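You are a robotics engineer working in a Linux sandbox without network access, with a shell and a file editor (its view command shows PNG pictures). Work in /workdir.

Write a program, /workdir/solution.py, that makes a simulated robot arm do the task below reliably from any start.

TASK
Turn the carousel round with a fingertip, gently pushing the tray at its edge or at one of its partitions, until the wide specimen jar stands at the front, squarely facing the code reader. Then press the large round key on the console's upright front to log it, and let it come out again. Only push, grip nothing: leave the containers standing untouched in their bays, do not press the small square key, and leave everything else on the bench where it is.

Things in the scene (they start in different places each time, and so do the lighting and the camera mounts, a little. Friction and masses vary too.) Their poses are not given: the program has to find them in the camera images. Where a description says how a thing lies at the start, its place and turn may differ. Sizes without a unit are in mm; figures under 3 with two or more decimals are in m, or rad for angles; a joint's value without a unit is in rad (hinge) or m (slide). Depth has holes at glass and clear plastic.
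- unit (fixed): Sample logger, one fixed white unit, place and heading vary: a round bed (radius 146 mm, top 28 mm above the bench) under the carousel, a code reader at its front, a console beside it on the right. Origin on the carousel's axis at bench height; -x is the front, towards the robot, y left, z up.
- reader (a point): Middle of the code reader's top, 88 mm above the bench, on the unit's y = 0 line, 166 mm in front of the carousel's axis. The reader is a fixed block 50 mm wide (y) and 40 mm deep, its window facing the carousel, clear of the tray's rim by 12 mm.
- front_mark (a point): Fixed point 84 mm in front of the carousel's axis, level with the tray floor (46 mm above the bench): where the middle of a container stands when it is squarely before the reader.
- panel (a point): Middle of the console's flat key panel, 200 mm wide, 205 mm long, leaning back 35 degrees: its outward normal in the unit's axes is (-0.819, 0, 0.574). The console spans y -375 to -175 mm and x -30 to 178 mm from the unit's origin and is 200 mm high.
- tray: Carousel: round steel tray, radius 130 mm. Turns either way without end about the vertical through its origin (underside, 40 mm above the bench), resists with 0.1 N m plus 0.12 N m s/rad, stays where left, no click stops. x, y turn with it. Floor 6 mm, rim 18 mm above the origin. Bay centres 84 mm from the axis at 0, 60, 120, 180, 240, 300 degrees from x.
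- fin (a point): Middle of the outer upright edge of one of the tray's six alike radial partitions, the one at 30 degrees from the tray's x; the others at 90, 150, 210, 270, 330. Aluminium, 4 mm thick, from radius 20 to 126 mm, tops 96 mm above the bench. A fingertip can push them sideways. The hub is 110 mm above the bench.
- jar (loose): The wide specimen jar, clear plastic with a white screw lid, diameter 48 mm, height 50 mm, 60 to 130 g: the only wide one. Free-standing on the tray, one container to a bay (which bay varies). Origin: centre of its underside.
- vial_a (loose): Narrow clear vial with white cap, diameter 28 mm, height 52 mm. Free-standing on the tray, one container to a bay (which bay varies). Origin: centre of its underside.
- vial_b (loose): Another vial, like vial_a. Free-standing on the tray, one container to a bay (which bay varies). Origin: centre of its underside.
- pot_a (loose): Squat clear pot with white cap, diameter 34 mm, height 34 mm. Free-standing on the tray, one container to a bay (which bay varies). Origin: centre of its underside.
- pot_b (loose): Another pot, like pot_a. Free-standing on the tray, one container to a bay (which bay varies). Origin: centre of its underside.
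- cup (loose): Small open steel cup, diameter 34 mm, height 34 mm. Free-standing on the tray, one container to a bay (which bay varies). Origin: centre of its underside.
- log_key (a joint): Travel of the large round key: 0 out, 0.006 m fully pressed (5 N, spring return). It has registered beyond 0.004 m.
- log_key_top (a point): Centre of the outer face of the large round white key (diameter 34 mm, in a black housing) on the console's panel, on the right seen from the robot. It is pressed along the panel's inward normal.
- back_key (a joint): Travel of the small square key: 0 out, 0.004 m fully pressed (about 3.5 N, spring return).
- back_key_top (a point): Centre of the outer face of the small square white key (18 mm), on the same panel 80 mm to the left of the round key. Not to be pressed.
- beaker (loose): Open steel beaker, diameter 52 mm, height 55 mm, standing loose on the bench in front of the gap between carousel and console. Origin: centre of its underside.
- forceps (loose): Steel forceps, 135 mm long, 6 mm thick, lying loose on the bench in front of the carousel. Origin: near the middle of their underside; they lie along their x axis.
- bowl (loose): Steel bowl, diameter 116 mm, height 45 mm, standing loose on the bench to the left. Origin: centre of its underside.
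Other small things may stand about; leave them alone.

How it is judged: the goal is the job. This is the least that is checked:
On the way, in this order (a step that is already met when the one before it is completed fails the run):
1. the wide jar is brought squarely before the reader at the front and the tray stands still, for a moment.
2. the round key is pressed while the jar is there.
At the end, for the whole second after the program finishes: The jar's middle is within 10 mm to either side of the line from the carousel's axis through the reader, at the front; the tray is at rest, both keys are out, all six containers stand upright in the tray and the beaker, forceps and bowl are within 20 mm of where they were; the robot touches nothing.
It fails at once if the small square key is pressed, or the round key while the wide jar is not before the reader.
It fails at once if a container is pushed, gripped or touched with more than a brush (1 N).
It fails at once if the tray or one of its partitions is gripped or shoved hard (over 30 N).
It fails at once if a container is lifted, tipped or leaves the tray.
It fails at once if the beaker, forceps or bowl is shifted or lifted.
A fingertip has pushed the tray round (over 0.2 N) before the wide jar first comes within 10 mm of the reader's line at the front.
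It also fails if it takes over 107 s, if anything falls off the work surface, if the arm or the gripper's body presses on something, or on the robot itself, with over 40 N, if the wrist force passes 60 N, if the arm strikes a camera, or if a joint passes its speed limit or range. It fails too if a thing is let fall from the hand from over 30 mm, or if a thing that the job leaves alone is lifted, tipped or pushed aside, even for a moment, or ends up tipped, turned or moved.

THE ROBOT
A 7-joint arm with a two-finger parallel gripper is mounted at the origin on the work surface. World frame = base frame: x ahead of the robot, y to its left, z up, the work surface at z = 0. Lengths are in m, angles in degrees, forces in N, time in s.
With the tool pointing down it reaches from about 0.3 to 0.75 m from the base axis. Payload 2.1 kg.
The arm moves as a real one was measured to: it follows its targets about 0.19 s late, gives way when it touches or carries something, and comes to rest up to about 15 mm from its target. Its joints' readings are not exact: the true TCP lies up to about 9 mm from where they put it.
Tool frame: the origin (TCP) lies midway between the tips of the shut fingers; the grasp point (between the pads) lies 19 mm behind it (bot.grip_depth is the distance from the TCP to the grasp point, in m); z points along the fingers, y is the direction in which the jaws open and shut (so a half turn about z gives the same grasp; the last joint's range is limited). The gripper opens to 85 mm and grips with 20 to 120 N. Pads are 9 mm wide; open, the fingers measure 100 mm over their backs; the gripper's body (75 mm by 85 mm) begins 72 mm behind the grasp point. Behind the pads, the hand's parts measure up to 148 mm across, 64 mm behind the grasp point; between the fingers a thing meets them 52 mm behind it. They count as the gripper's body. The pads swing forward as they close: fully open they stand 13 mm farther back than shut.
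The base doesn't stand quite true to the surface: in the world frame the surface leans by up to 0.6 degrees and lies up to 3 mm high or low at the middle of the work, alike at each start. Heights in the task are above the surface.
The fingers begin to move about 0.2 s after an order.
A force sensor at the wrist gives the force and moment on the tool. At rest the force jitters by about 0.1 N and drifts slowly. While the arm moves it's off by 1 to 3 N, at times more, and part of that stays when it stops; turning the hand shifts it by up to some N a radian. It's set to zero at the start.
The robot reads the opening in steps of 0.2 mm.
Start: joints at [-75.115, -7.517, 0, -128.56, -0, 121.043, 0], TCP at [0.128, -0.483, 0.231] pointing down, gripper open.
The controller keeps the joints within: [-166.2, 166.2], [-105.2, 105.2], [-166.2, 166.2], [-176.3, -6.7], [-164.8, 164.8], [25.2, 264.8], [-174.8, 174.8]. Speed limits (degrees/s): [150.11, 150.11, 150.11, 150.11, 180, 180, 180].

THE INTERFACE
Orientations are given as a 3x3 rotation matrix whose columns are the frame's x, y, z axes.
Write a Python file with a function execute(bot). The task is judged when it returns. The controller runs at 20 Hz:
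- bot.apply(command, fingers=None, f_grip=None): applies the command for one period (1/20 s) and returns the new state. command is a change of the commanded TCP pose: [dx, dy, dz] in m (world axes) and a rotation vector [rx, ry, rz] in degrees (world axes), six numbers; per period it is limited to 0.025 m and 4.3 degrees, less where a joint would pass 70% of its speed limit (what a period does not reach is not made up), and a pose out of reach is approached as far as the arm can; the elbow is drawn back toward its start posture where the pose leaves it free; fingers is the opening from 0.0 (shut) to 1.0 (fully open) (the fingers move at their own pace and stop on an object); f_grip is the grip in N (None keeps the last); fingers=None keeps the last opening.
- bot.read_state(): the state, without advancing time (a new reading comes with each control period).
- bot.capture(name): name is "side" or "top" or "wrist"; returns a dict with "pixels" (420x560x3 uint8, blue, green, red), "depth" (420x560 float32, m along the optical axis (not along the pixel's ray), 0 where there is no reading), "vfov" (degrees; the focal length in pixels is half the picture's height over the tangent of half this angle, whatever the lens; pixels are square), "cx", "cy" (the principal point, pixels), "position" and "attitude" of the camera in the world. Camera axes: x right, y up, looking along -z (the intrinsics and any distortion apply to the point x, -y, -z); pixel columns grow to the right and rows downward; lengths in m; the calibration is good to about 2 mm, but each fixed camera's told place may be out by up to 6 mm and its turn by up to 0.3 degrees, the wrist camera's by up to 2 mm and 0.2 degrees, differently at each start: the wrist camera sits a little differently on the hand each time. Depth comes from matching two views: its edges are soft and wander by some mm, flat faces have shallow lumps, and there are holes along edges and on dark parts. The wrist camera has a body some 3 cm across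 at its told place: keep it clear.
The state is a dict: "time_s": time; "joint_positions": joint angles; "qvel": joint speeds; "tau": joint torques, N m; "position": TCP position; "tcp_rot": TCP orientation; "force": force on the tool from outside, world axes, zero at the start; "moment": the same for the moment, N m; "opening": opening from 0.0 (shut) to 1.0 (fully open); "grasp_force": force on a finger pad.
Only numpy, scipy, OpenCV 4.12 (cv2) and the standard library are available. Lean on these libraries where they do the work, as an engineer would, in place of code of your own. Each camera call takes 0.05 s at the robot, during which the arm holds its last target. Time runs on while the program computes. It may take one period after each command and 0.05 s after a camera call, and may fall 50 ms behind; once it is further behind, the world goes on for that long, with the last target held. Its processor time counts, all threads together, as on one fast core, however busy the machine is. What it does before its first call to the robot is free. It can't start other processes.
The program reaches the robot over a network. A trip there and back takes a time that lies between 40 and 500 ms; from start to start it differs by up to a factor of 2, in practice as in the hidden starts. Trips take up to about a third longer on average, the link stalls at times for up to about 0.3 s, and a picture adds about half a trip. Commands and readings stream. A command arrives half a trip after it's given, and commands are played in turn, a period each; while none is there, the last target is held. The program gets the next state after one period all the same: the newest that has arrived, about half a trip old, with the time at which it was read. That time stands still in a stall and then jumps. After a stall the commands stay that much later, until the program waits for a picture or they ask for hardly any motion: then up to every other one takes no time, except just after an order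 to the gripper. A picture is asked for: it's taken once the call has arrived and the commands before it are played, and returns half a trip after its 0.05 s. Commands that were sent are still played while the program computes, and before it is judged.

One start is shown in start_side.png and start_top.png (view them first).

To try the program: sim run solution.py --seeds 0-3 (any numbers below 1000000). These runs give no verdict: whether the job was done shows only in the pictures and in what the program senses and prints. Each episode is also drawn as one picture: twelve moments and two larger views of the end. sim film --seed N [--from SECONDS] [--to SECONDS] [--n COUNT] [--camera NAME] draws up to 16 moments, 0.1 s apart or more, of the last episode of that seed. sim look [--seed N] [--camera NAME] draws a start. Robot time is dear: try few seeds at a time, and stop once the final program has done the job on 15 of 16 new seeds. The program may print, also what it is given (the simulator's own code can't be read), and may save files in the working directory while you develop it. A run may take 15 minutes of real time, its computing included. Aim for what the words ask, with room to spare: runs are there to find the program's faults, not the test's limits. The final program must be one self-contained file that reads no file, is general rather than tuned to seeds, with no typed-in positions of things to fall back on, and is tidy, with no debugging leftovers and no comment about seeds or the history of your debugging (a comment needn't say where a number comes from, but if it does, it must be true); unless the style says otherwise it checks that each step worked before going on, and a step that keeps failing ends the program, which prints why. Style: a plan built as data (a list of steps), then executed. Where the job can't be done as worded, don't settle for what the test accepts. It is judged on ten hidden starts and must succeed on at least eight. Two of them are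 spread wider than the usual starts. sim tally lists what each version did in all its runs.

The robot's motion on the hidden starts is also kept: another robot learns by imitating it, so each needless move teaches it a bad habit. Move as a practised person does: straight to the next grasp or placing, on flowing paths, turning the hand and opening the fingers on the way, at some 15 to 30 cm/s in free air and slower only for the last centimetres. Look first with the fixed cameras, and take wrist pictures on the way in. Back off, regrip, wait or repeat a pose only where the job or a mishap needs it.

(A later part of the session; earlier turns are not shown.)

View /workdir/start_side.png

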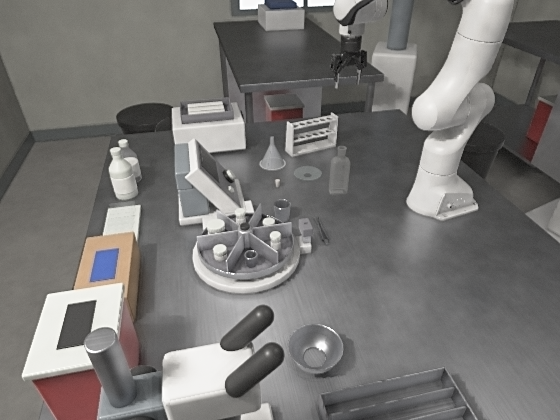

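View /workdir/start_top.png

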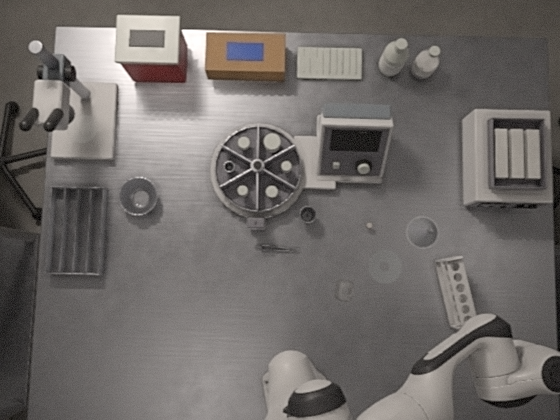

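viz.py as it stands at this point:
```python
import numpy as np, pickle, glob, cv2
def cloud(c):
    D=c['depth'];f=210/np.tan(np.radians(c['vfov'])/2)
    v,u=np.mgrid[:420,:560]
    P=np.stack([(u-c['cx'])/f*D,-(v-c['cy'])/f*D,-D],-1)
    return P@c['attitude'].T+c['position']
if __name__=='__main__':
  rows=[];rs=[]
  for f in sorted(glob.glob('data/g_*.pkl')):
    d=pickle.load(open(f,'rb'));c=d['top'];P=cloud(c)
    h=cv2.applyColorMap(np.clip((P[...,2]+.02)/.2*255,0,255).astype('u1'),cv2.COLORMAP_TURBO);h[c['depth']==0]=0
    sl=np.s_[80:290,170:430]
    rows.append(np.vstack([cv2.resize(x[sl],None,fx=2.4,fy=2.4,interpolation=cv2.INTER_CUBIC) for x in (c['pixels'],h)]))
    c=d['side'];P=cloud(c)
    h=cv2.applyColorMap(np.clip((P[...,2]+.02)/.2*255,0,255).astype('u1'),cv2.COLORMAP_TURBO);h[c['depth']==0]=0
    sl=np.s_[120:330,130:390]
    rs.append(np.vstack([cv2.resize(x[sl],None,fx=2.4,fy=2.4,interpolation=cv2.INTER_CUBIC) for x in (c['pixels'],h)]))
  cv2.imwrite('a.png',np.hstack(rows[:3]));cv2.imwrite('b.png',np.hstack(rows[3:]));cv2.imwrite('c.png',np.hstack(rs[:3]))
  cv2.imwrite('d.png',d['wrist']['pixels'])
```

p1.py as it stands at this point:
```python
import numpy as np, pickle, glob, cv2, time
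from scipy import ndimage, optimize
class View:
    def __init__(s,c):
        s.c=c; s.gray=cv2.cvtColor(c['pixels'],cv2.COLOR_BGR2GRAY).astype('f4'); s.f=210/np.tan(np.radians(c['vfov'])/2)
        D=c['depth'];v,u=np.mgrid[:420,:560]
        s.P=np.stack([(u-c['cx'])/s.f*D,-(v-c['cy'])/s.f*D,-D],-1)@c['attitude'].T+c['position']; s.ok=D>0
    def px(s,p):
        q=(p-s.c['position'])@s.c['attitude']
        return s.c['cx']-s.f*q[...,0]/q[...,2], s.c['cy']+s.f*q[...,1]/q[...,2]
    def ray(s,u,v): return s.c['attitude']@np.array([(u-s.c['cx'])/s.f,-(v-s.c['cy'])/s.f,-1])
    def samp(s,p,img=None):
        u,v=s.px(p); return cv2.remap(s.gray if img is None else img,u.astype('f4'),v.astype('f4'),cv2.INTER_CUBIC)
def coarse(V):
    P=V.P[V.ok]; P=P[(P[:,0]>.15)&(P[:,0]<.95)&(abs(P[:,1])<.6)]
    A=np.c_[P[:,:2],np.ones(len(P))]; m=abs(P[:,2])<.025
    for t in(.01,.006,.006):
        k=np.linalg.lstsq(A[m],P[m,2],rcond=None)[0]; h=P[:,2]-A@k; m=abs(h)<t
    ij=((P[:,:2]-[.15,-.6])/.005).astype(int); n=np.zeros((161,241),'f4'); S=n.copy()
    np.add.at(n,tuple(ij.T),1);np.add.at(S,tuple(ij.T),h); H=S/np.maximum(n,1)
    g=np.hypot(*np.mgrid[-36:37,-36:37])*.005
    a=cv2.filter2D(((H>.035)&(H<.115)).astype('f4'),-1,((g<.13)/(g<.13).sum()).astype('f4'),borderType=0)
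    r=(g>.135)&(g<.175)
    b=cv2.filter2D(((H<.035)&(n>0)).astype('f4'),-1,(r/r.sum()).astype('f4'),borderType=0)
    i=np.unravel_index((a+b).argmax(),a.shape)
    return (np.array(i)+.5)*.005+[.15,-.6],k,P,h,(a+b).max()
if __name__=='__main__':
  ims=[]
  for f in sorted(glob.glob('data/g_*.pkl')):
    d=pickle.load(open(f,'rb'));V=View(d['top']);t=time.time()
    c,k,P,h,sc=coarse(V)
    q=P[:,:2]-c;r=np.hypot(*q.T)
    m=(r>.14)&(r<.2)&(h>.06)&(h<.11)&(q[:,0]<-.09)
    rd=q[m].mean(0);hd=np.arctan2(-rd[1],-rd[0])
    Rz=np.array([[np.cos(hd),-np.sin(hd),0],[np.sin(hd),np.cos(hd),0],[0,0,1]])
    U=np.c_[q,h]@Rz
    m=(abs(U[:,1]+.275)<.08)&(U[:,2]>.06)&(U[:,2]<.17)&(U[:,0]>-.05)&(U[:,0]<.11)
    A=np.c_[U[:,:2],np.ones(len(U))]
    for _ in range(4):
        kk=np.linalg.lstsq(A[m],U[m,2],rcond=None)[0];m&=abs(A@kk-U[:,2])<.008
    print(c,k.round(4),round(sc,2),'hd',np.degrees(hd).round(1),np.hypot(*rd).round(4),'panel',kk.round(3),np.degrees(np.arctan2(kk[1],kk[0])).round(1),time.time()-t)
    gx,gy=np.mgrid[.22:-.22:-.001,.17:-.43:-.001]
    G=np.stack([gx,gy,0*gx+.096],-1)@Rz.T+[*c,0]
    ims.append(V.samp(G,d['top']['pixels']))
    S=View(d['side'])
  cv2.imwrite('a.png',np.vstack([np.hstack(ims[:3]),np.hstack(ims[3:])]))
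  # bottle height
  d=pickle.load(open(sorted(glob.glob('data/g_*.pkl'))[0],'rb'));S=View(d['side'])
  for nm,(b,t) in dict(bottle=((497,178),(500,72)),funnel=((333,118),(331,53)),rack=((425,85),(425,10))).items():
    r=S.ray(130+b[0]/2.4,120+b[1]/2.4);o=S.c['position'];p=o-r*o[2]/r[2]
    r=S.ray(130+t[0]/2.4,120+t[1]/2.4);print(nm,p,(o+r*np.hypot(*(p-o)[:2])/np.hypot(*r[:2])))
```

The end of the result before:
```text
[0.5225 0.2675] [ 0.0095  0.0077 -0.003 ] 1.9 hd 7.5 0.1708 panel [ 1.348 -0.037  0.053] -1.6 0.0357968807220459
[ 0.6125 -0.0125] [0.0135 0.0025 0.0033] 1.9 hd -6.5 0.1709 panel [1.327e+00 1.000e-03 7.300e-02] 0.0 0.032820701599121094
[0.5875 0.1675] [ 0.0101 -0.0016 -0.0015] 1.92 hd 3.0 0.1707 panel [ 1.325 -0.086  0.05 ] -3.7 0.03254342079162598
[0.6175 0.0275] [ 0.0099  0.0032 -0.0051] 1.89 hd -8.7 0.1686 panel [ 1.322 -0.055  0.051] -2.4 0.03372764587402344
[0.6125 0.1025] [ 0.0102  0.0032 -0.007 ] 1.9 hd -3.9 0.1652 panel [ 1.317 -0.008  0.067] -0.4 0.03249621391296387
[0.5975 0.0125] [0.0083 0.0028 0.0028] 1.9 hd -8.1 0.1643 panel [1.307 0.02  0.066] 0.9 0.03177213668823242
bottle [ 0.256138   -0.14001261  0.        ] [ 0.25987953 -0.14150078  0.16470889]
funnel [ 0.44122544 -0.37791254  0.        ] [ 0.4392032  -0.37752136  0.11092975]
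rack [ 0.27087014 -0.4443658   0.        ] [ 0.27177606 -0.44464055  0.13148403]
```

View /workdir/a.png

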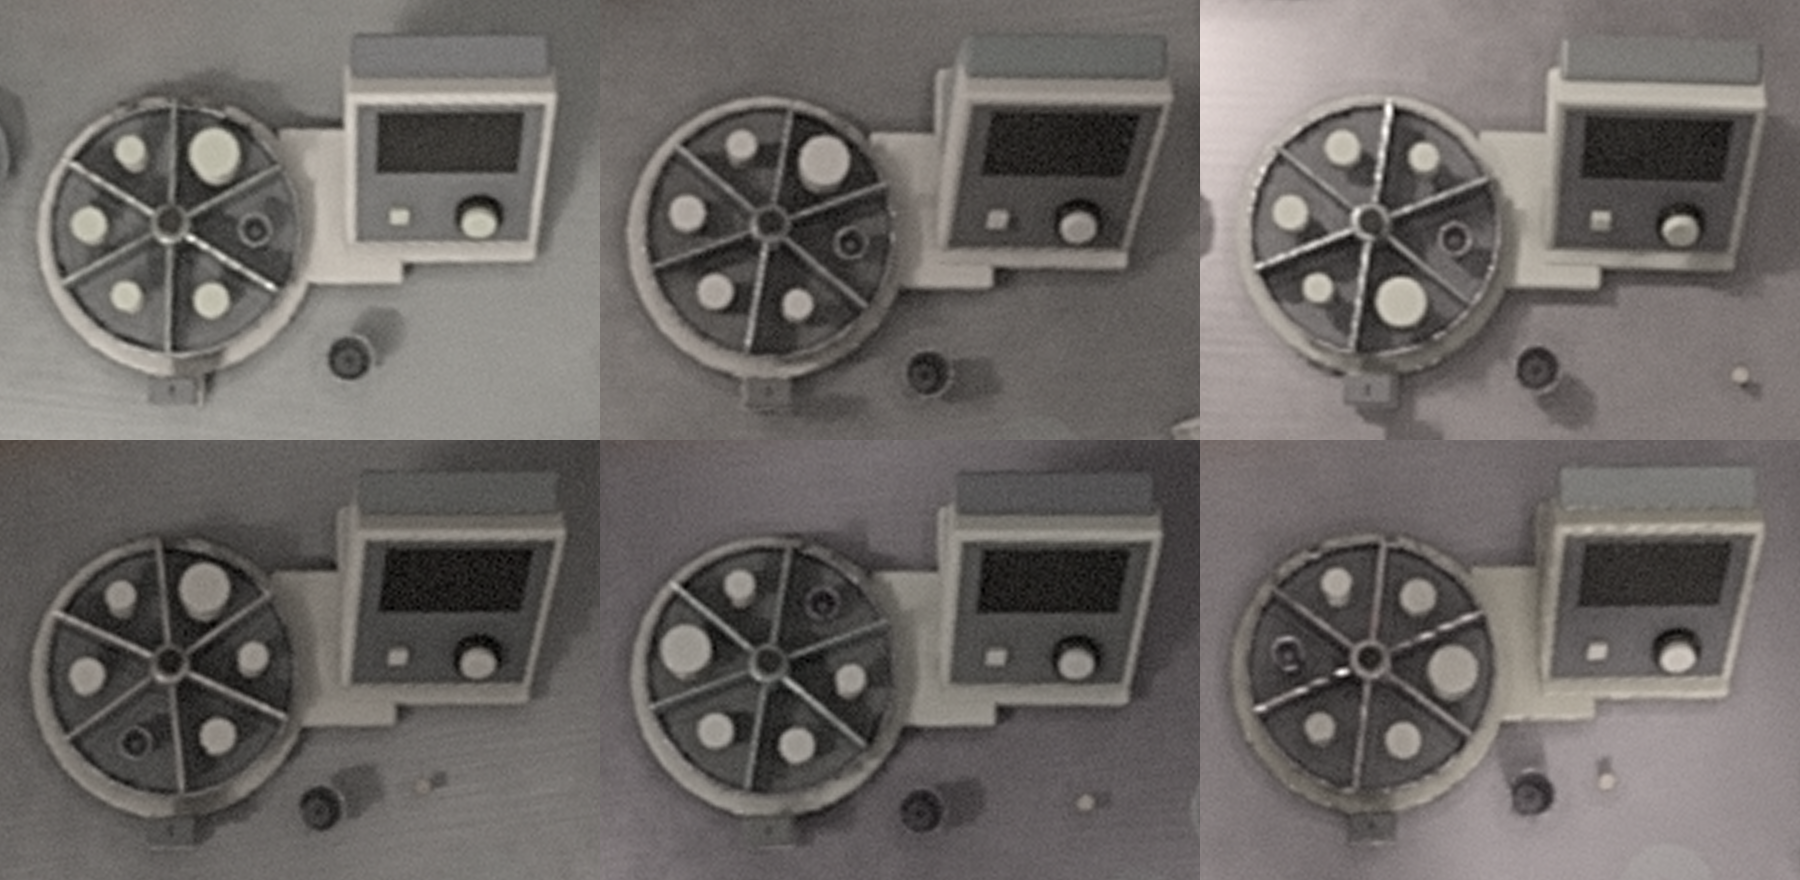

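```bash
cd /workdir; cat > exp1.py <<'E'
import numpy as np, pickle, time, cv2
from scipy.spatial.transform import Rotation as Ro
exec(open('p1.py').read().split("if __name__")[0])
def rot(p): return Ro.from_euler('ZY',[p[3],-p[4]],degrees=True).as_matrix()@np.diag([1.,-1,-1])
def execute(bot):
    log=[];caps=[]
    s=bot.read_state(); top=bot.capture('top'); V=View(top); c,k,P,h,sc=coarse(V)
    cur=np.r_[s['position'],-75.115,0]
    def go(fn,T):
        nonlocal cur
        n=int(T*20)
        for i in range(1,n+1):
            u=i/n;u=u*u*(3-2*u);p=fn(u)
            st=bot.apply(np.r_[p[:3]-cur[:3],Ro.from_matrix(rot(p)@rot(cur).T).as_rotvec(degrees=True)],fingers=0.,f_grip=20);cur=p;log.append((p,st))
    def line(b,T):
        a=cur.copy();b=np.array(b,float);go(lambda u:a+(b-a)*u,T)
    def cap(n):
        x=bot.capture(n);caps.append((n,x,bot.read_state(),len(log)))
    arc=lambda t,z:np.array([c[0]+.112*np.cos(np.radians(t)),c[1]+.112*np.sin(np.radians(t)),z,t-180,0])
    line(arc(110,.23),4);line(arc(110,.17),.8);cap('wrist');line(cur,1);cap('wrist')
    line(arc(110,.135),.8);line(cur,1);cap('wrist')
    go(lambda u:arc(110+150*u,.135),4);line(cur,1.5);cap('wrist')
    line([c[0]-.09,c[1]-.2,.2,20,15],1.3)
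    line([c[0]-.10,c[1]-.31,.17,0,30],1.3);cap('wrist');cap('top');line(cur,1);cap('wrist');cap('side')
    pickle.dump(dict(top=top,log=log,caps=caps,c=c),open('data/e_%d.pkl'%(time.time()*1000),'wb'))
E
sim run exp1.py --seeds 0-1
cat > v2.py <<'E'
import numpy as np,pickle,glob,cv2
from scipy.spatial.transform import Rotation as Ro
from viz import cloud
np.set_printoptions(precision=1,suppress=True,linewidth=200)
def rot(p): return Ro.from_euler('ZY',[p[3],-p[4]],degrees=True).as_matrix()@np.diag([1.,-1,-1])
for j,f in enumerate(sorted(glob.glob('data/e_*.pkl'))):
    d=pickle.load(open(f,'rb'));print(f,d['c'],[(x[3],x[2]['time_s']) for x in d['caps']])
    for i,(p,s) in enumerate(d['log']):
        if i%5==0: print(i,'%.2f'%s['time_s'],p*[1e3,1e3,1e3,1,1],(s['position']-p[:3])*1e3,Ro.from_matrix(s['tcp_rot']@rot(p).T).as_rotvec(degrees=True),s['force'],'%.2f'%s['opening'])
    ims=[]
    for k in (0,2,3,4,5):
        c=d['caps'][k][1];P=cloud(c);h=cv2.applyColorMap(np.clip((P[...,2]+.02)/.2*255,0,255).astype('u1'),cv2.COLORMAP_TURBO);h[c['depth']==0]=0
        ims.append(np.vstack([c['pixels'],h]))
    ims.append(np.vstack([d['caps'][6][1]['pixels'],d['caps'][7][1]['pixels']]))
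    cv2.imwrite('ab'[j]+'.png',np.vstack([np.hstack(ims[:3]),np.hstack(ims[3:])]))
E
python3 v2.py
```

View /workdir/a.png

```text
seed 0: ran (23.3 s)
  peaks (forces smoothed over 0.04 s; joint_speed as a share of its limit): {'wrist_N': 0.8, 'joint_speed': 0.38}
seed 1: ran (21.31 s)
  peaks (forces smoothed over 0.04 s; joint_speed as a share of its limit): {'wrist_N': 0.84, 'joint_speed': 0.38}
seed 0 drawn, picture: /workdir/pics/film_8_0.png
seed 1 drawn, picture: /workdir/pics/film_8_1.png
2 run
data/e_1799221804439.pkl [0.5 0.3] [(96, 5.4333), (116, 6.8083), (152, 8.975), (262, 14.85), (314, 17.8167), (314, 18.175), (334, 19.55), (334, 19.9083)]
0 0.32 [ 128.5 -482.6  229.8  -75.1    0. ] [-0.2 -0.4  0. ] [ 0.2  0.  -0. ] [-0.  -0.   0.1] 1.00
5 0.57 [ 134.1 -469.2  229.8  -75.     0. ] [ -5.7 -13.7  -0. ] [ 0.2  0.  -0.1] [0.1 0.1 0.1] 1.00
10 0.82 [ 146.7 -438.9  229.8  -74.9    0. ] [-17.5 -42.9  -1. ] [ 0.3  0.1 -0.1] [-0.4 -0.  -0.3] 0.77
15 1.07 [ 165.4 -394.   229.8  -74.6    0. ] [-27.8 -72.6  -5.3] [0.9 0.4 0.3] [-1.  -0.7 -0.1] 0.33
20 1.31 [ 189.1 -337.   229.8  -74.2    0. ] [-35.1 -97.4  -4.9] [0.9 0.8 0.4] [-0.4  0.1  1.3] 0.00
25 1.56 [ 216.7 -270.6  229.8  -73.8    0. ] [ -39.5 -117.1   -3.8] [0.7 0.7 0.4] [-0.5 -0.1  0.1] 0.00
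30 1.82 [ 247.3 -197.1  229.8  -73.4    0. ] [ -41.  -126.2   -3.1] [0.9 0.8 0.4] [0.6 1.2 0.8] 0.00
35 2.07 [ 279.7 -119.1  229.9  -72.9    0. ] [ -42.9 -131.7   -1.7] [1.  0.9 0.5] [-0.   0.6 -0. ] 0.00
40 2.32 [313.  -39.1 229.9 -72.5   0. ] [ -44.9 -133.2   -0.7] [0.6 1.  0.4] [2.  0.6 0.8] 0.00
45 2.57 [346.   40.4 229.9 -72.    0. ] [ -46.9 -132.3   -0. ] [-0.1  0.6  0.4] [ 0.7  1.  -0.9] 0.00
50 2.82 [377.8 116.9 229.9 -71.5   0. ] [ -55.7 -129.3   -2.3] [-0.8  0.4  0.2] [-0.7 -0.2  1.6] 0.00
55 3.07 [407.3 187.9 229.9 -71.1   0. ] [ -57.9 -126.     1.1] [-1.8 -0.3  0.2] [-0.6  0.1 -0.2] 0.00
60 3.31 [433.5 250.9 230.  -70.7   0. ] [ -55.3 -115.5    1.3] [-1.1 -0.8 -0.1] [-0.1  1.6 -0.3] 0.00
65 3.56 [455.3 303.3 230.  -70.4   0. ] [ -50.1 -102.     1.2] [-1.4 -0.8  0. ] [-0.5  0.2 -0.7] 0.00
70 3.81 [471.7 342.7 230.  -70.2   0. ] [-42.2 -84.1   2.6] [-1.7 -0.9  0.3] [0.7 0.3 0.2] 0.00
75 4.06 [481.6 366.5 230.  -70.    0. ] [-28.7 -56.3   3.9] [-0.7 -1.4  0.5] [1.1 1.6 0.6] 0.00
80 4.32 [484.2 372.7 229.3 -70.    0. ] [-14.1 -24.    1.6] [ 0.5 -0.8  0.6] [ 1.4  0.3 -0.2] 0.00
85 4.57 [484.2 372.7 211.  -70.    0. ] [-5.8 -4.7 16.3] [ 0.9 -0.   0.5] [1.1 0.7 0.2] 0.00
90 4.82 [484.2 372.7 183.9 -70.    0. ] [-3.2 -2.8 37.6] [0.5 0.2 0.5] [0.3 0.5 0.1] 0.00
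95 5.07 [484.2 372.7 170.  -70.    0. ] [-3.2 -3.1 33.3] [0.  0.9 0.4] [-0.1  0.1  0.6] 0.00
100 5.67 [484.2 372.7 170.  -70.    0. ] [-3.1 -1.7 -1.7] [-0.1  1.3  0.4] [0.6 0.5 0. ] 0.00
105 5.92 [484.2 372.7 170.  -70.    0. ] [-1.9 -2.6 -2.8] [-0.3  1.1  0.4] [ 0.2  0.5 -0.3] 0.00
110 6.18 [484.2 372.7 170.  -70.    0. ] [-0.5 -3.6 -5.5] [-0.7  0.8  0.4] [0.4 0.5 0.3] 0.00
115 6.43 [484.2 372.7 170.  -70.    0. ] [-0.1 -3.7 -7.1] [-1.   0.7  0.1] [0.6 0.9 0.3] 0.00
120 7.06 [484.2 372.7 161.9 -70.    0. ] [-0.  -3.5  1.8] [-1.1  0.5 -0.5] [0.4 0.6 0. ] 0.00
125 7.31 [484.2 372.7 146.1 -70.    0. ] [ 0.7 -3.8 17. ] [-1.1  0.4 -0.6] [0.3 0.3 0.5] 0.00
130 7.56 [484.2 372.7 135.4 -70.    0. ] [ 0.6 -4.2 21.4] [-1.1  0.2 -0.7] [-0.   0.1  0.2] 0.00
135 7.81 [484.2 372.7 135.  -70.    0. ] [-0.4 -4.9  6.4] [-1.2  0.2 -0.6] [0.  0.8 0.6] 0.00
140 8.06 [484.2 372.7 135.  -70.    0. ] [-0.3 -4.9 -0.9] [-1.2  0.3 -0.7] [0.2 0.7 0.2] 0.00
145 8.30 [484.2 372.7 135.  -70.    0. ] [-0.2 -4.5 -1.5] [-1.2  0.3 -0.7] [0.3 0.5 0.5] 0.00
150 8.56 [484.2 372.7 135.  -70.    0. ] [-0.2 -4.4 -2.2] [-1.2  0.3 -0.7] [0.3 0.2 0.1] 0.00
155 9.18 [482.2 372.  135.  -68.9   0. ] [ 1.8 -3.6 -3. ] [-1.2  0.3 -1.7] [0.5 0.3 0.2] 0.00
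160 9.43 [474.7 368.8 135.  -64.7   0. ] [ 9.4 -0.4 -3.1] [-1.2  0.3 -5.7] [0.3 0.6 0.1] 0.00
165 9.68 [462.9 362.3 135.  -57.8   0. ] [19.7  6.9 -4. ] [ -1.2   0.3 -10.3] [1.1 0.6 0. ] 0.00
170 9.93 [448.5 351.6 135.  -48.6   0. ] [26.7 15.5 -6.4] [ -1.3   0.4 -14.3] [ 0.7  1.1 -0.2] 0.00
175 10.18 [433.8 335.8 135.  -37.6   0. ] [29.5 23.9 -6.4] [ -1.3   0.4 -17.6] [1.3 2.1 0.8] 0.00
180 10.43 [421.1 315.1 135.  -25.2   0. ] [27.1 33.4 -6.1] [ -1.4   0.4 -20.2] [1.6 2.  0.5] 0.00
185 10.68 [412.8 290.3 135.  -11.7   0. ] [20.8 41.2 -6. ] [ -1.5   0.4 -22. ] [1.1 2.6 0.1] 0.00
190 10.93 [410.6 263.2 135.    2.2   0. ] [11.9 45.2 -5.7] [ -1.6   0.4 -23.2] [2.6 4.4 0.6] 0.00
195 11.18 [415.  236.2 135.   16.2   0. ] [ 1.4 44.8 -5.3] [ -1.6   0.4 -23.7] [1.  5.  0.3] 0.00
200 11.43 [425.4 211.7 135.   29.9   0. ] [-9.2 40.6 -4.6] [ -1.6   0.4 -23.4] [ 1.4  6.4 -1.4] 0.00
205 11.68 [440.3 191.4 135.   42.8   0. ] [-18.2  33.5  -3.9] [ -1.6   0.4 -22.4] [-0.1  6.2 -0.5] 0.00
210 11.93 [457.3 176.4 135.   54.4   0. ] [-24.5  24.9  -3.4] [ -1.4   0.4 -20.7] [0.4 8.  1. ] 0.00
215 12.18 [474.1 166.5 135.   64.4   0. ] [-30.7  14.7  -2.7] [ -1.1   0.3 -18.3] [-1.7  8.7  0.2] 0.00
220 12.43 [488.4 160.8 135.   72.3   0. ] [-31.1   6.8   0.8] [ -0.8  -0.1 -15. ] [-2.2  7.9  0.9] 0.00
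225 12.68 [498.4 158.1 135.   77.6   0. ] [-24.8   1.7   0.9] [ -0.7  -0.4 -11.1] [-2.8  9.   1.5] 0.00
230 12.93 [502.9 157.2 135.   79.9   0. ] [-15.2  -1.1  -0.2] [-0.7 -0.6 -6.4] [-2.3  8.7  1. ] 0.00
235 13.18 [503.1 157.2 135.   80.    0. ] [-5.7 -2.9 -1.1] [-0.7 -0.7 -2.2] [-3.6  9.4  0.5] 0.00
240 13.43 [503.1 157.2 135.   80.    0. ] [-2.1 -3.6 -1.7] [-0.7 -0.8 -0.8] [-3.6  8.5 -0.2] 0.00
245 13.68 [503.1 157.2 135.   80.    0. ] [-1.8 -3.7 -1.7] [-0.7 -0.8 -0.6] [-3.9  8.6  0.1] 0.00
250 13.93 [503.1 157.2 135.   80.    0. ] [-1.8 -3.6 -1.7] [-0.7 -0.8 -0.6] [-3.9  8.9 -0. ] 0.00
255 14.18 [503.1 157.2 135.   80.    0. ] [-1.8 -3.6 -1.7] [-0.7 -0.8 -0.6] [-3.8  8.7  0.1] 0.00
260 14.43 [503.1 157.2 135.   80.    0. ] [-1.8 -3.5 -1.7] [-0.7 -0.7 -0.6] [-3.7  8.6 -0. ] 0.00
265 15.04 [498.6 151.5 139.1  76.2   1. ] [ 2.7  2.3 -5.8] [-1.6 -0.5  3.2] [-3.7  8.7  0.1] 0.00
270 15.30 [483.5 132.4 153.   63.4   4.1] [ 17.8  20.9 -19.7] [-4.5  0.7 15.6] [-4.3  9.4 -0.3] 0.00
275 15.55 [463.7 107.2 171.2  46.5   8.4] [ 37.2  38.  -34.9] [-6.2  3.6 25.9] [-3.3  9.4 -0. ] 0.00
280 15.80 [445.1  83.5 188.4  30.7  12.3] [ 43.3  38.1 -36.1] [-5.5  6.2 27.6] [-1.4  8.4 -1.1] 0.00
285 16.05 [433.7  69.  198.9  21.   14.7] [ 35.5  25.6 -25.8] [-3.5  5.7 20.7] [-1.6  7.  -0.3] 0.00
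290 16.30 [432.1  63.4 198.9  19.3  15.6] [16.4 11.6 -9.2] [-1.3  3.6  8.7] [-0.8  7.9  1.3] 0.00
295 16.55 [430.2  42.7 193.2  15.5  18.4] [ 5.1 25.6  4.4] [-1.1  4.6  6.3] [-1.   7.   0.8] 0.00
300 16.79 [427.5  12.5 185.   10.   22.5] [ 6.8 46.3 10. ] [-1.6  7.1  9.1] [-0.3  7.3  1.3] 0.00
305 17.05 [424.8 -17.7 176.8   4.5  26.6] [ 9.4 49.5  9.2] [-1.4  8.1  9.9] [-0.1  6.6  1. ] 0.00
310 17.30 [422.9 -38.4 171.1   0.7  29.4] [ 8.  37.7  6.1] [-0.9  6.8  8.1] [-0.1  5.6  1. ] 0.00
315 18.27 [422.5 -42.5 170.    0.   30. ] [ 0.5  0.6 -4.7] [-0.6  1.5  1.1] [-0.5  5.8  1.7] 0.00
320 18.52 [422.5 -42.5 170.    0.   30. ] [ 0.5  0.6 -4.7] [-0.6  1.5  1.1] [-0.7  5.9  2. ] 0.00
325 18.77 [422.5 -42.5 170.    0.   30. ] [ 0.5  0.6 -4.7] [-0.6  1.5  1.1] [-0.7  5.7  1.7] 0.00
330 19.02 [422.5 -42.5 170.    0.   30. ] [ 0.5  0.6 -4.7] [-0.6  1.5  1.1] [-0.8  5.8  2. ] 0.00
data/e_1799221805987.pkl [0.6 0. ] [(96, 5.8), (116, 7.375), (152, 9.7667), (262, 15.8667), (314, 19.075), (314, 19.6583), (334, 21.2583), (334, 21.825)]
0 0.45 [ 128.6 -482.7  229.8  -75.1    0. ] [-0.2 -0.3 -0. ] [ 0.2  0.  -0. ] [ 0.1 -0.   0.1] 1.00
5 0.69 [ 135.6 -473.1  229.8  -75.     0. ] [-7.2 -9.9 -0. ] [ 0.2  0.  -0.1] [-0.1  0.   0.1] 1.00
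10 0.95 [ 151.6 -451.2  229.8  -74.9    0. ] [-23.2 -31.7  -0. ] [ 0.2  0.  -0.3] [-0.1 -0.2  0.1] 1.00
15 1.19 [ 175.3 -418.9  229.8  -74.6    0. ] [-43.7 -61.5  -1.7] [ 0.4  0.1 -0.1] [-0.3 -0.4 -0. ] 0.59
20 1.44 [ 205.3 -378.   229.8  -74.2    0. ] [-59.7 -88.1  -5. ] [0.8 0.5 0.1] [-0.4 -1.2 -0.3] 0.16
25 1.70 [ 240.3 -330.1  229.8  -73.8    0. ] [ -70.7 -106.9   -4.4] [0.7 0.8 0.2] [-0.3 -0.1 -0.1] 0.00
30 1.96 [ 279.  -277.3  229.8  -73.4    0. ] [ -77.5 -119.3   -3.6] [0.6 0.8 0.2] [ 0.6 -1.2 -0.1] 0.00
35 2.21 [ 320.1 -221.1  229.9  -72.9    0. ] [ -82.2 -128.8   -3.4] [0.4 0.6 0.1] [-2.1 -0.4  0.2] 0.00
40 2.45 [ 362.2 -163.6  229.9  -72.5    0. ] [ -86.4 -134.8   -3.2] [0.2 0.5 0.1] [-0.6  1.  -0.5] 0.00
45 2.71 [ 404.1 -106.4  229.9  -72.     0. ] [ -86.4 -132.7   -2.6] [-0.1  0.4  0.1] [-0.7  1.  -1.1] 0.00
50 2.96 [444.4 -51.3 229.9 -71.5   0. ] [ -89.1 -127.7   -4.1] [-0.3  0.5  0.1] [-0.8  0.3  0.5] 0.00
55 3.21 [481.8  -0.2 229.9 -71.1   0. ] [ -92.8 -120.4   -2. ] [-1.   0.4  0.1] [-1.2 -0.7 -0.1] 0.00
60 3.45 [515.   45.1 230.  -70.7   0. ] [ -90.4 -110.5    0.5] [-0.9  0.2 -0. ] [-1.   0.1  0.9] 0.00
65 3.70 [542.6  82.8 230.  -70.4   0. ] [-81.5 -94.5   1.1] [-0.2  0.  -0.2] [-0.6 -0.5  0.4] 0.00
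70 3.95 [563.4 111.1 230.  -70.2   0. ] [-68.8 -77.6   1.4] [-0.2  0.  -0. ] [-0.5  0.9 -0.6] 0.00
75 4.21 [575.9 128.3 230.  -70.    0. ] [-49.2 -54.2   0.8] [-0.  -0.4  0.2] [ 0.4 -0.2  0.6] 0.00
80 4.44 [579.2 132.7 229.3 -70.    0. ] [-28.5 -27.8   0. ] [ 0.4 -0.8  0.4] [-0.5  0.3 -0. ] 0.00
85 4.70 [579.2 132.7 211.  -70.    0. ] [-11.7  -6.9  17. ] [ 0.7 -0.6  0.6] [-0.8 -0.3  0.2] 0.00
90 4.96 [579.2 132.7 183.9 -70.    0. ] [-4.   0.9 42.6] [ 0.9 -0.4  0.6] [-0.4  0.4  0.4] 0.00
95 5.21 [579.2 132.7 170.  -70.    0. ] [-5.  -0.1 46.9] [0.8 0.5 0.5] [-0.6 -0.7 -0. ] 0.00
100 6.04 [579.2 132.7 170.  -70.    0. ] [-3.3  1.2 -1.6] [0.9 1.3 0.5] [-0.6  0.1  0. ] 0.00
105 6.30 [579.2 132.7 170.  -70.    0. ] [-3.2  1.  -1.6] [0.8 1.3 0.5] [-0.9  0.   0.1] 0.00
110 6.56 [579.2 132.7 170.  -70.    0. ] [-2.8 -0.1 -2.5] [0.6 1.2 0.4] [-1.  -0.3 -0.1] 0.00
115 6.81 [579.2 132.7 170.  -70.    0. ] [-2.4 -0.9 -3.5] [0.2 1.1 0.4] [-0.6 -0.1 -0.1] 0.00
120 7.63 [579.2 132.7 161.9 -70.    0. ] [-1.6 -2.8  3. ] [-0.4  1.   0.4] [-0.7  0.1 -0. ] 0.00
125 7.89 [579.2 132.7 146.1 -70.    0. ] [-1.5 -3.  18.8] [-0.5  1.   0.4] [-0.5  0.3 -0. ] 0.00
130 8.13 [579.2 132.7 135.4 -70.    0. ] [-0.8 -3.7 28.2] [-0.6  0.8  0.4] [-0.7  0.  -0. ] 0.00
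135 8.39 [579.2 132.7 135.  -70.    0. ] [-1.9 -3.9 15.7] [-0.7  0.7  0.4] [-0.8 -0.2  0.6] 0.00
140 8.63 [579.2 132.7 135.  -70.    0. ] [-2.2 -4.1  1.7] [-0.7  0.8  0.4] [-0.5 -0.7 -1.2] 0.00
145 8.88 [579.2 132.7 135.  -70.    0. ] [-1.7 -4.4 -0.9] [-0.8  0.8  0.4] [-0.8  0.1 -0.3] 0.00
150 9.14 [579.2 132.7 135.  -70.    0. ] [-1.6 -4.2 -1.1] [-0.8  0.8  0.3] [-0.7  0.3  0.1] 0.00
155 9.97 [577.2 132.  135.  -68.9   0. ] [ 0.4 -3.3 -1.7] [-0.9  0.8 -1.1] [-0.9 -0.  -0.3] 0.00
160 10.22 [569.7 128.8 135.  -64.7   0. ] [ 7.9 -0.2 -1.7] [-0.9  0.7 -5.3] [-0.7 -0.  -0.1] 0.00
165 10.46 [557.9 122.3 135.  -57.8   0. ] [19.7  6.3 -1.8] [ -1.    0.7 -11.8] [-0.6  0.2 -0. ] 0.00
170 10.72 [543.5 111.6 135.  -48.6   0. ] [30.9 15.7 -5. ] [ -1.1   0.8 -17.4] [-0.6 -0.2  0. ] 0.00
175 10.97 [528.8  95.8 135.  -37.6   0. ] [36.5 26.7 -6.5] [ -1.2   0.9 -22.2] [-1.6 -0.3  0. ] 0.00
180 11.22 [516.1  75.1 135.  -25.2   0. ] [36.1 39.3 -6. ] [ -1.3   0.8 -26.3] [-3.9  1.1 -1.4] 0.00
185 11.47 [507.8  50.3 135.  -11.7   0. ] [29.2 48.6 -5.6] [ -1.4   0.9 -28.7] [-4.  -0.6 -2.1] 0.00
190 11.72 [505.6  23.2 135.    2.2   0. ] [17.9 54.7 -5.4] [ -1.4   0.9 -30.6] [-5.5 -2.1  1.3] 0.00
195 11.96 [510.   -3.8 135.   16.2   0. ] [ 4.  58.4 -4.9] [ -1.4   0.9 -32.4] [-5.6 -2.7 -0.4] 0.00
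200 12.21 [520.4 -28.3 135.   29.9   0. ] [-11.5  55.5  -4.2] [ -1.3   0.9 -32.3] [-7.8 -4.8  0.8] 0.00
205 12.47 [535.3 -48.6 135.   42.8   0. ] [-25.9  48.3  -3.7] [ -1.3   0.8 -31.1] [-9.3 -3.7  0.6] 0.00
210 12.70 [552.3 -63.6 135.   54.4   0. ] [-41.2  39.9  -2.3] [ -1.1   0.5 -30. ] [-9.2 -8.4 -0. ] 0.00
215 12.96 [569.1 -73.5 135.   64.4   0. ] [-45.9  28.3   1.5] [ -0.9  -0.2 -26.4] [-8.3 -9.   1.2] 0.00
220 13.22 [583.4 -79.2 135.   72.3   0. ] [-41.4  17.3   0.8] [ -0.9  -0.7 -21.8] [ -8.3 -10.5   0.7] 0.00
225 13.47 [593.4 -81.9 135.   77.6   0. ] [-33.3   7.5  -0.4] [ -1.   -0.8 -16.4] [ -8.1 -10.9   0.6] 0.00
230 13.70 [597.9 -82.8 135.   79.9   0. ] [-23.9   2.1  -0.5] [ -1.   -0.8 -11.1] [ -6.5 -12.2  -0.2] 0.00
235 13.97 [598.1 -82.8 135.   80.    0. ] [-10.8  -0.7  -1. ] [-0.9 -0.7 -4.5] [ -6.9 -12.6   1.5] 0.00
240 14.21 [598.1 -82.8 135.   80.    0. ] [-4.4 -1.7 -1.6] [-0.9 -0.6 -1.6] [ -5.3 -12.9   0.3] 0.00
245 14.47 [598.1 -82.8 135.   80.    0. ] [-2.6 -2.  -2. ] [-0.9 -0.5 -0.8] [ -5.6 -13.    0.1] 0.00
250 14.72 [598.1 -82.8 135.   80.    0. ] [-2.4 -2.  -1.8] [-0.9 -0.5 -0.7] [ -5.6 -13.1   0.1] 0.00
255 14.97 [598.1 -82.8 135.   80.    0. ] [-2.5 -2.  -1.8] [-0.9 -0.5 -0.7] [ -5.7 -13.    0.1] 0.00
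260 15.22 [598.1 -82.8 135.   80.    0. ] [-2.5 -2.  -1.8] [-0.9 -0.5 -0.7] [ -5.7 -12.9   0.2] 0.00
265 16.07 [593.6 -88.5 139.1  76.2   1. ] [ 2.   3.7 -6. ] [-1.8 -0.3  3.1] [ -5.8 -12.9   0.2] 0.00
270 16.32 [ 578.5 -107.6  153.    63.4    4.1] [ 17.   22.8 -19.8] [-4.9  1.  15.8] [ -5.8 -12.9  -0. ] 0.00
275 16.57 [ 558.7 -132.8  171.2   46.5    8.4] [ 36.2  45.5 -38.1] [-7.6  3.4 30.7] [ -6.1 -12.   -0.4] 0.00
280 16.82 [ 540.1 -156.5  188.4   30.7   12.3] [ 51.6  49.8 -47.7] [-7.8  6.  37.2] [ -5.6 -11.3   0.4] 0.00
285 17.05 [ 528.7 -171.   198.9   21.    14.7] [ 48.1  41.1 -42.4] [-5.4  7.2 33.3] [ -6.5 -11.6  -0.2] 0.00
290 17.32 [ 527.1 -176.6  198.9   19.3   15.6] [ 27.7  17.9 -20.2] [-2.6  5.1 17.9] [-8.8 -8.6 -0.9] 0.00
295 17.57 [ 525.2 -197.3  193.2   15.5   18.4] [12.2 22.9 -0.7] [-2.   5.3  9.9] [-9.  -5.2 -2.7] 0.00
300 17.82 [ 522.5 -227.5  185.    10.    22.5] [ 7.5 50.6 11.6] [-2.3  8.2 11.3] [-8.2 -6.2 -1.2] 0.00
305 18.06 [ 519.8 -257.7  176.8    4.5   26.6] [ 9.7 68.3 15.8] [-1.8 10.3 13. ] [-8.2 -5.5 -1.8] 0.00
310 18.32 [ 517.9 -278.4  171.1    0.7   29.4] [ 7.4 59.5 15.2] [-0.5  9.1 10.7] [-7.  -4.7 -1. ] 0.00
315 19.76 [ 517.5 -282.5  170.     0.    30. ] [-1.   1.9 -1.3] [ 0.7  0.9 -0. ] [-6.5 -3.7 -3.2] 0.00
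320 20.02 [ 517.5 -282.5  170.     0.    30. ] [-1.   1.9 -1.3] [ 0.7  0.9 -0. ] [-6.6 -3.7 -3.1] 0.00
325 20.27 [ 517.5 -282.5  170.     0.    30. ] [-1.   1.9 -1.3] [ 0.7  0.9 -0. ] [-6.6 -3.7 -3. ] 0.00
330 20.51 [ 517.5 -282.5  170.     0.    30. ] [-0.9  2.1 -1.3] [ 0.7  0.9 -0. ] [-6.5 -3.7 -3.1] 0.00
```

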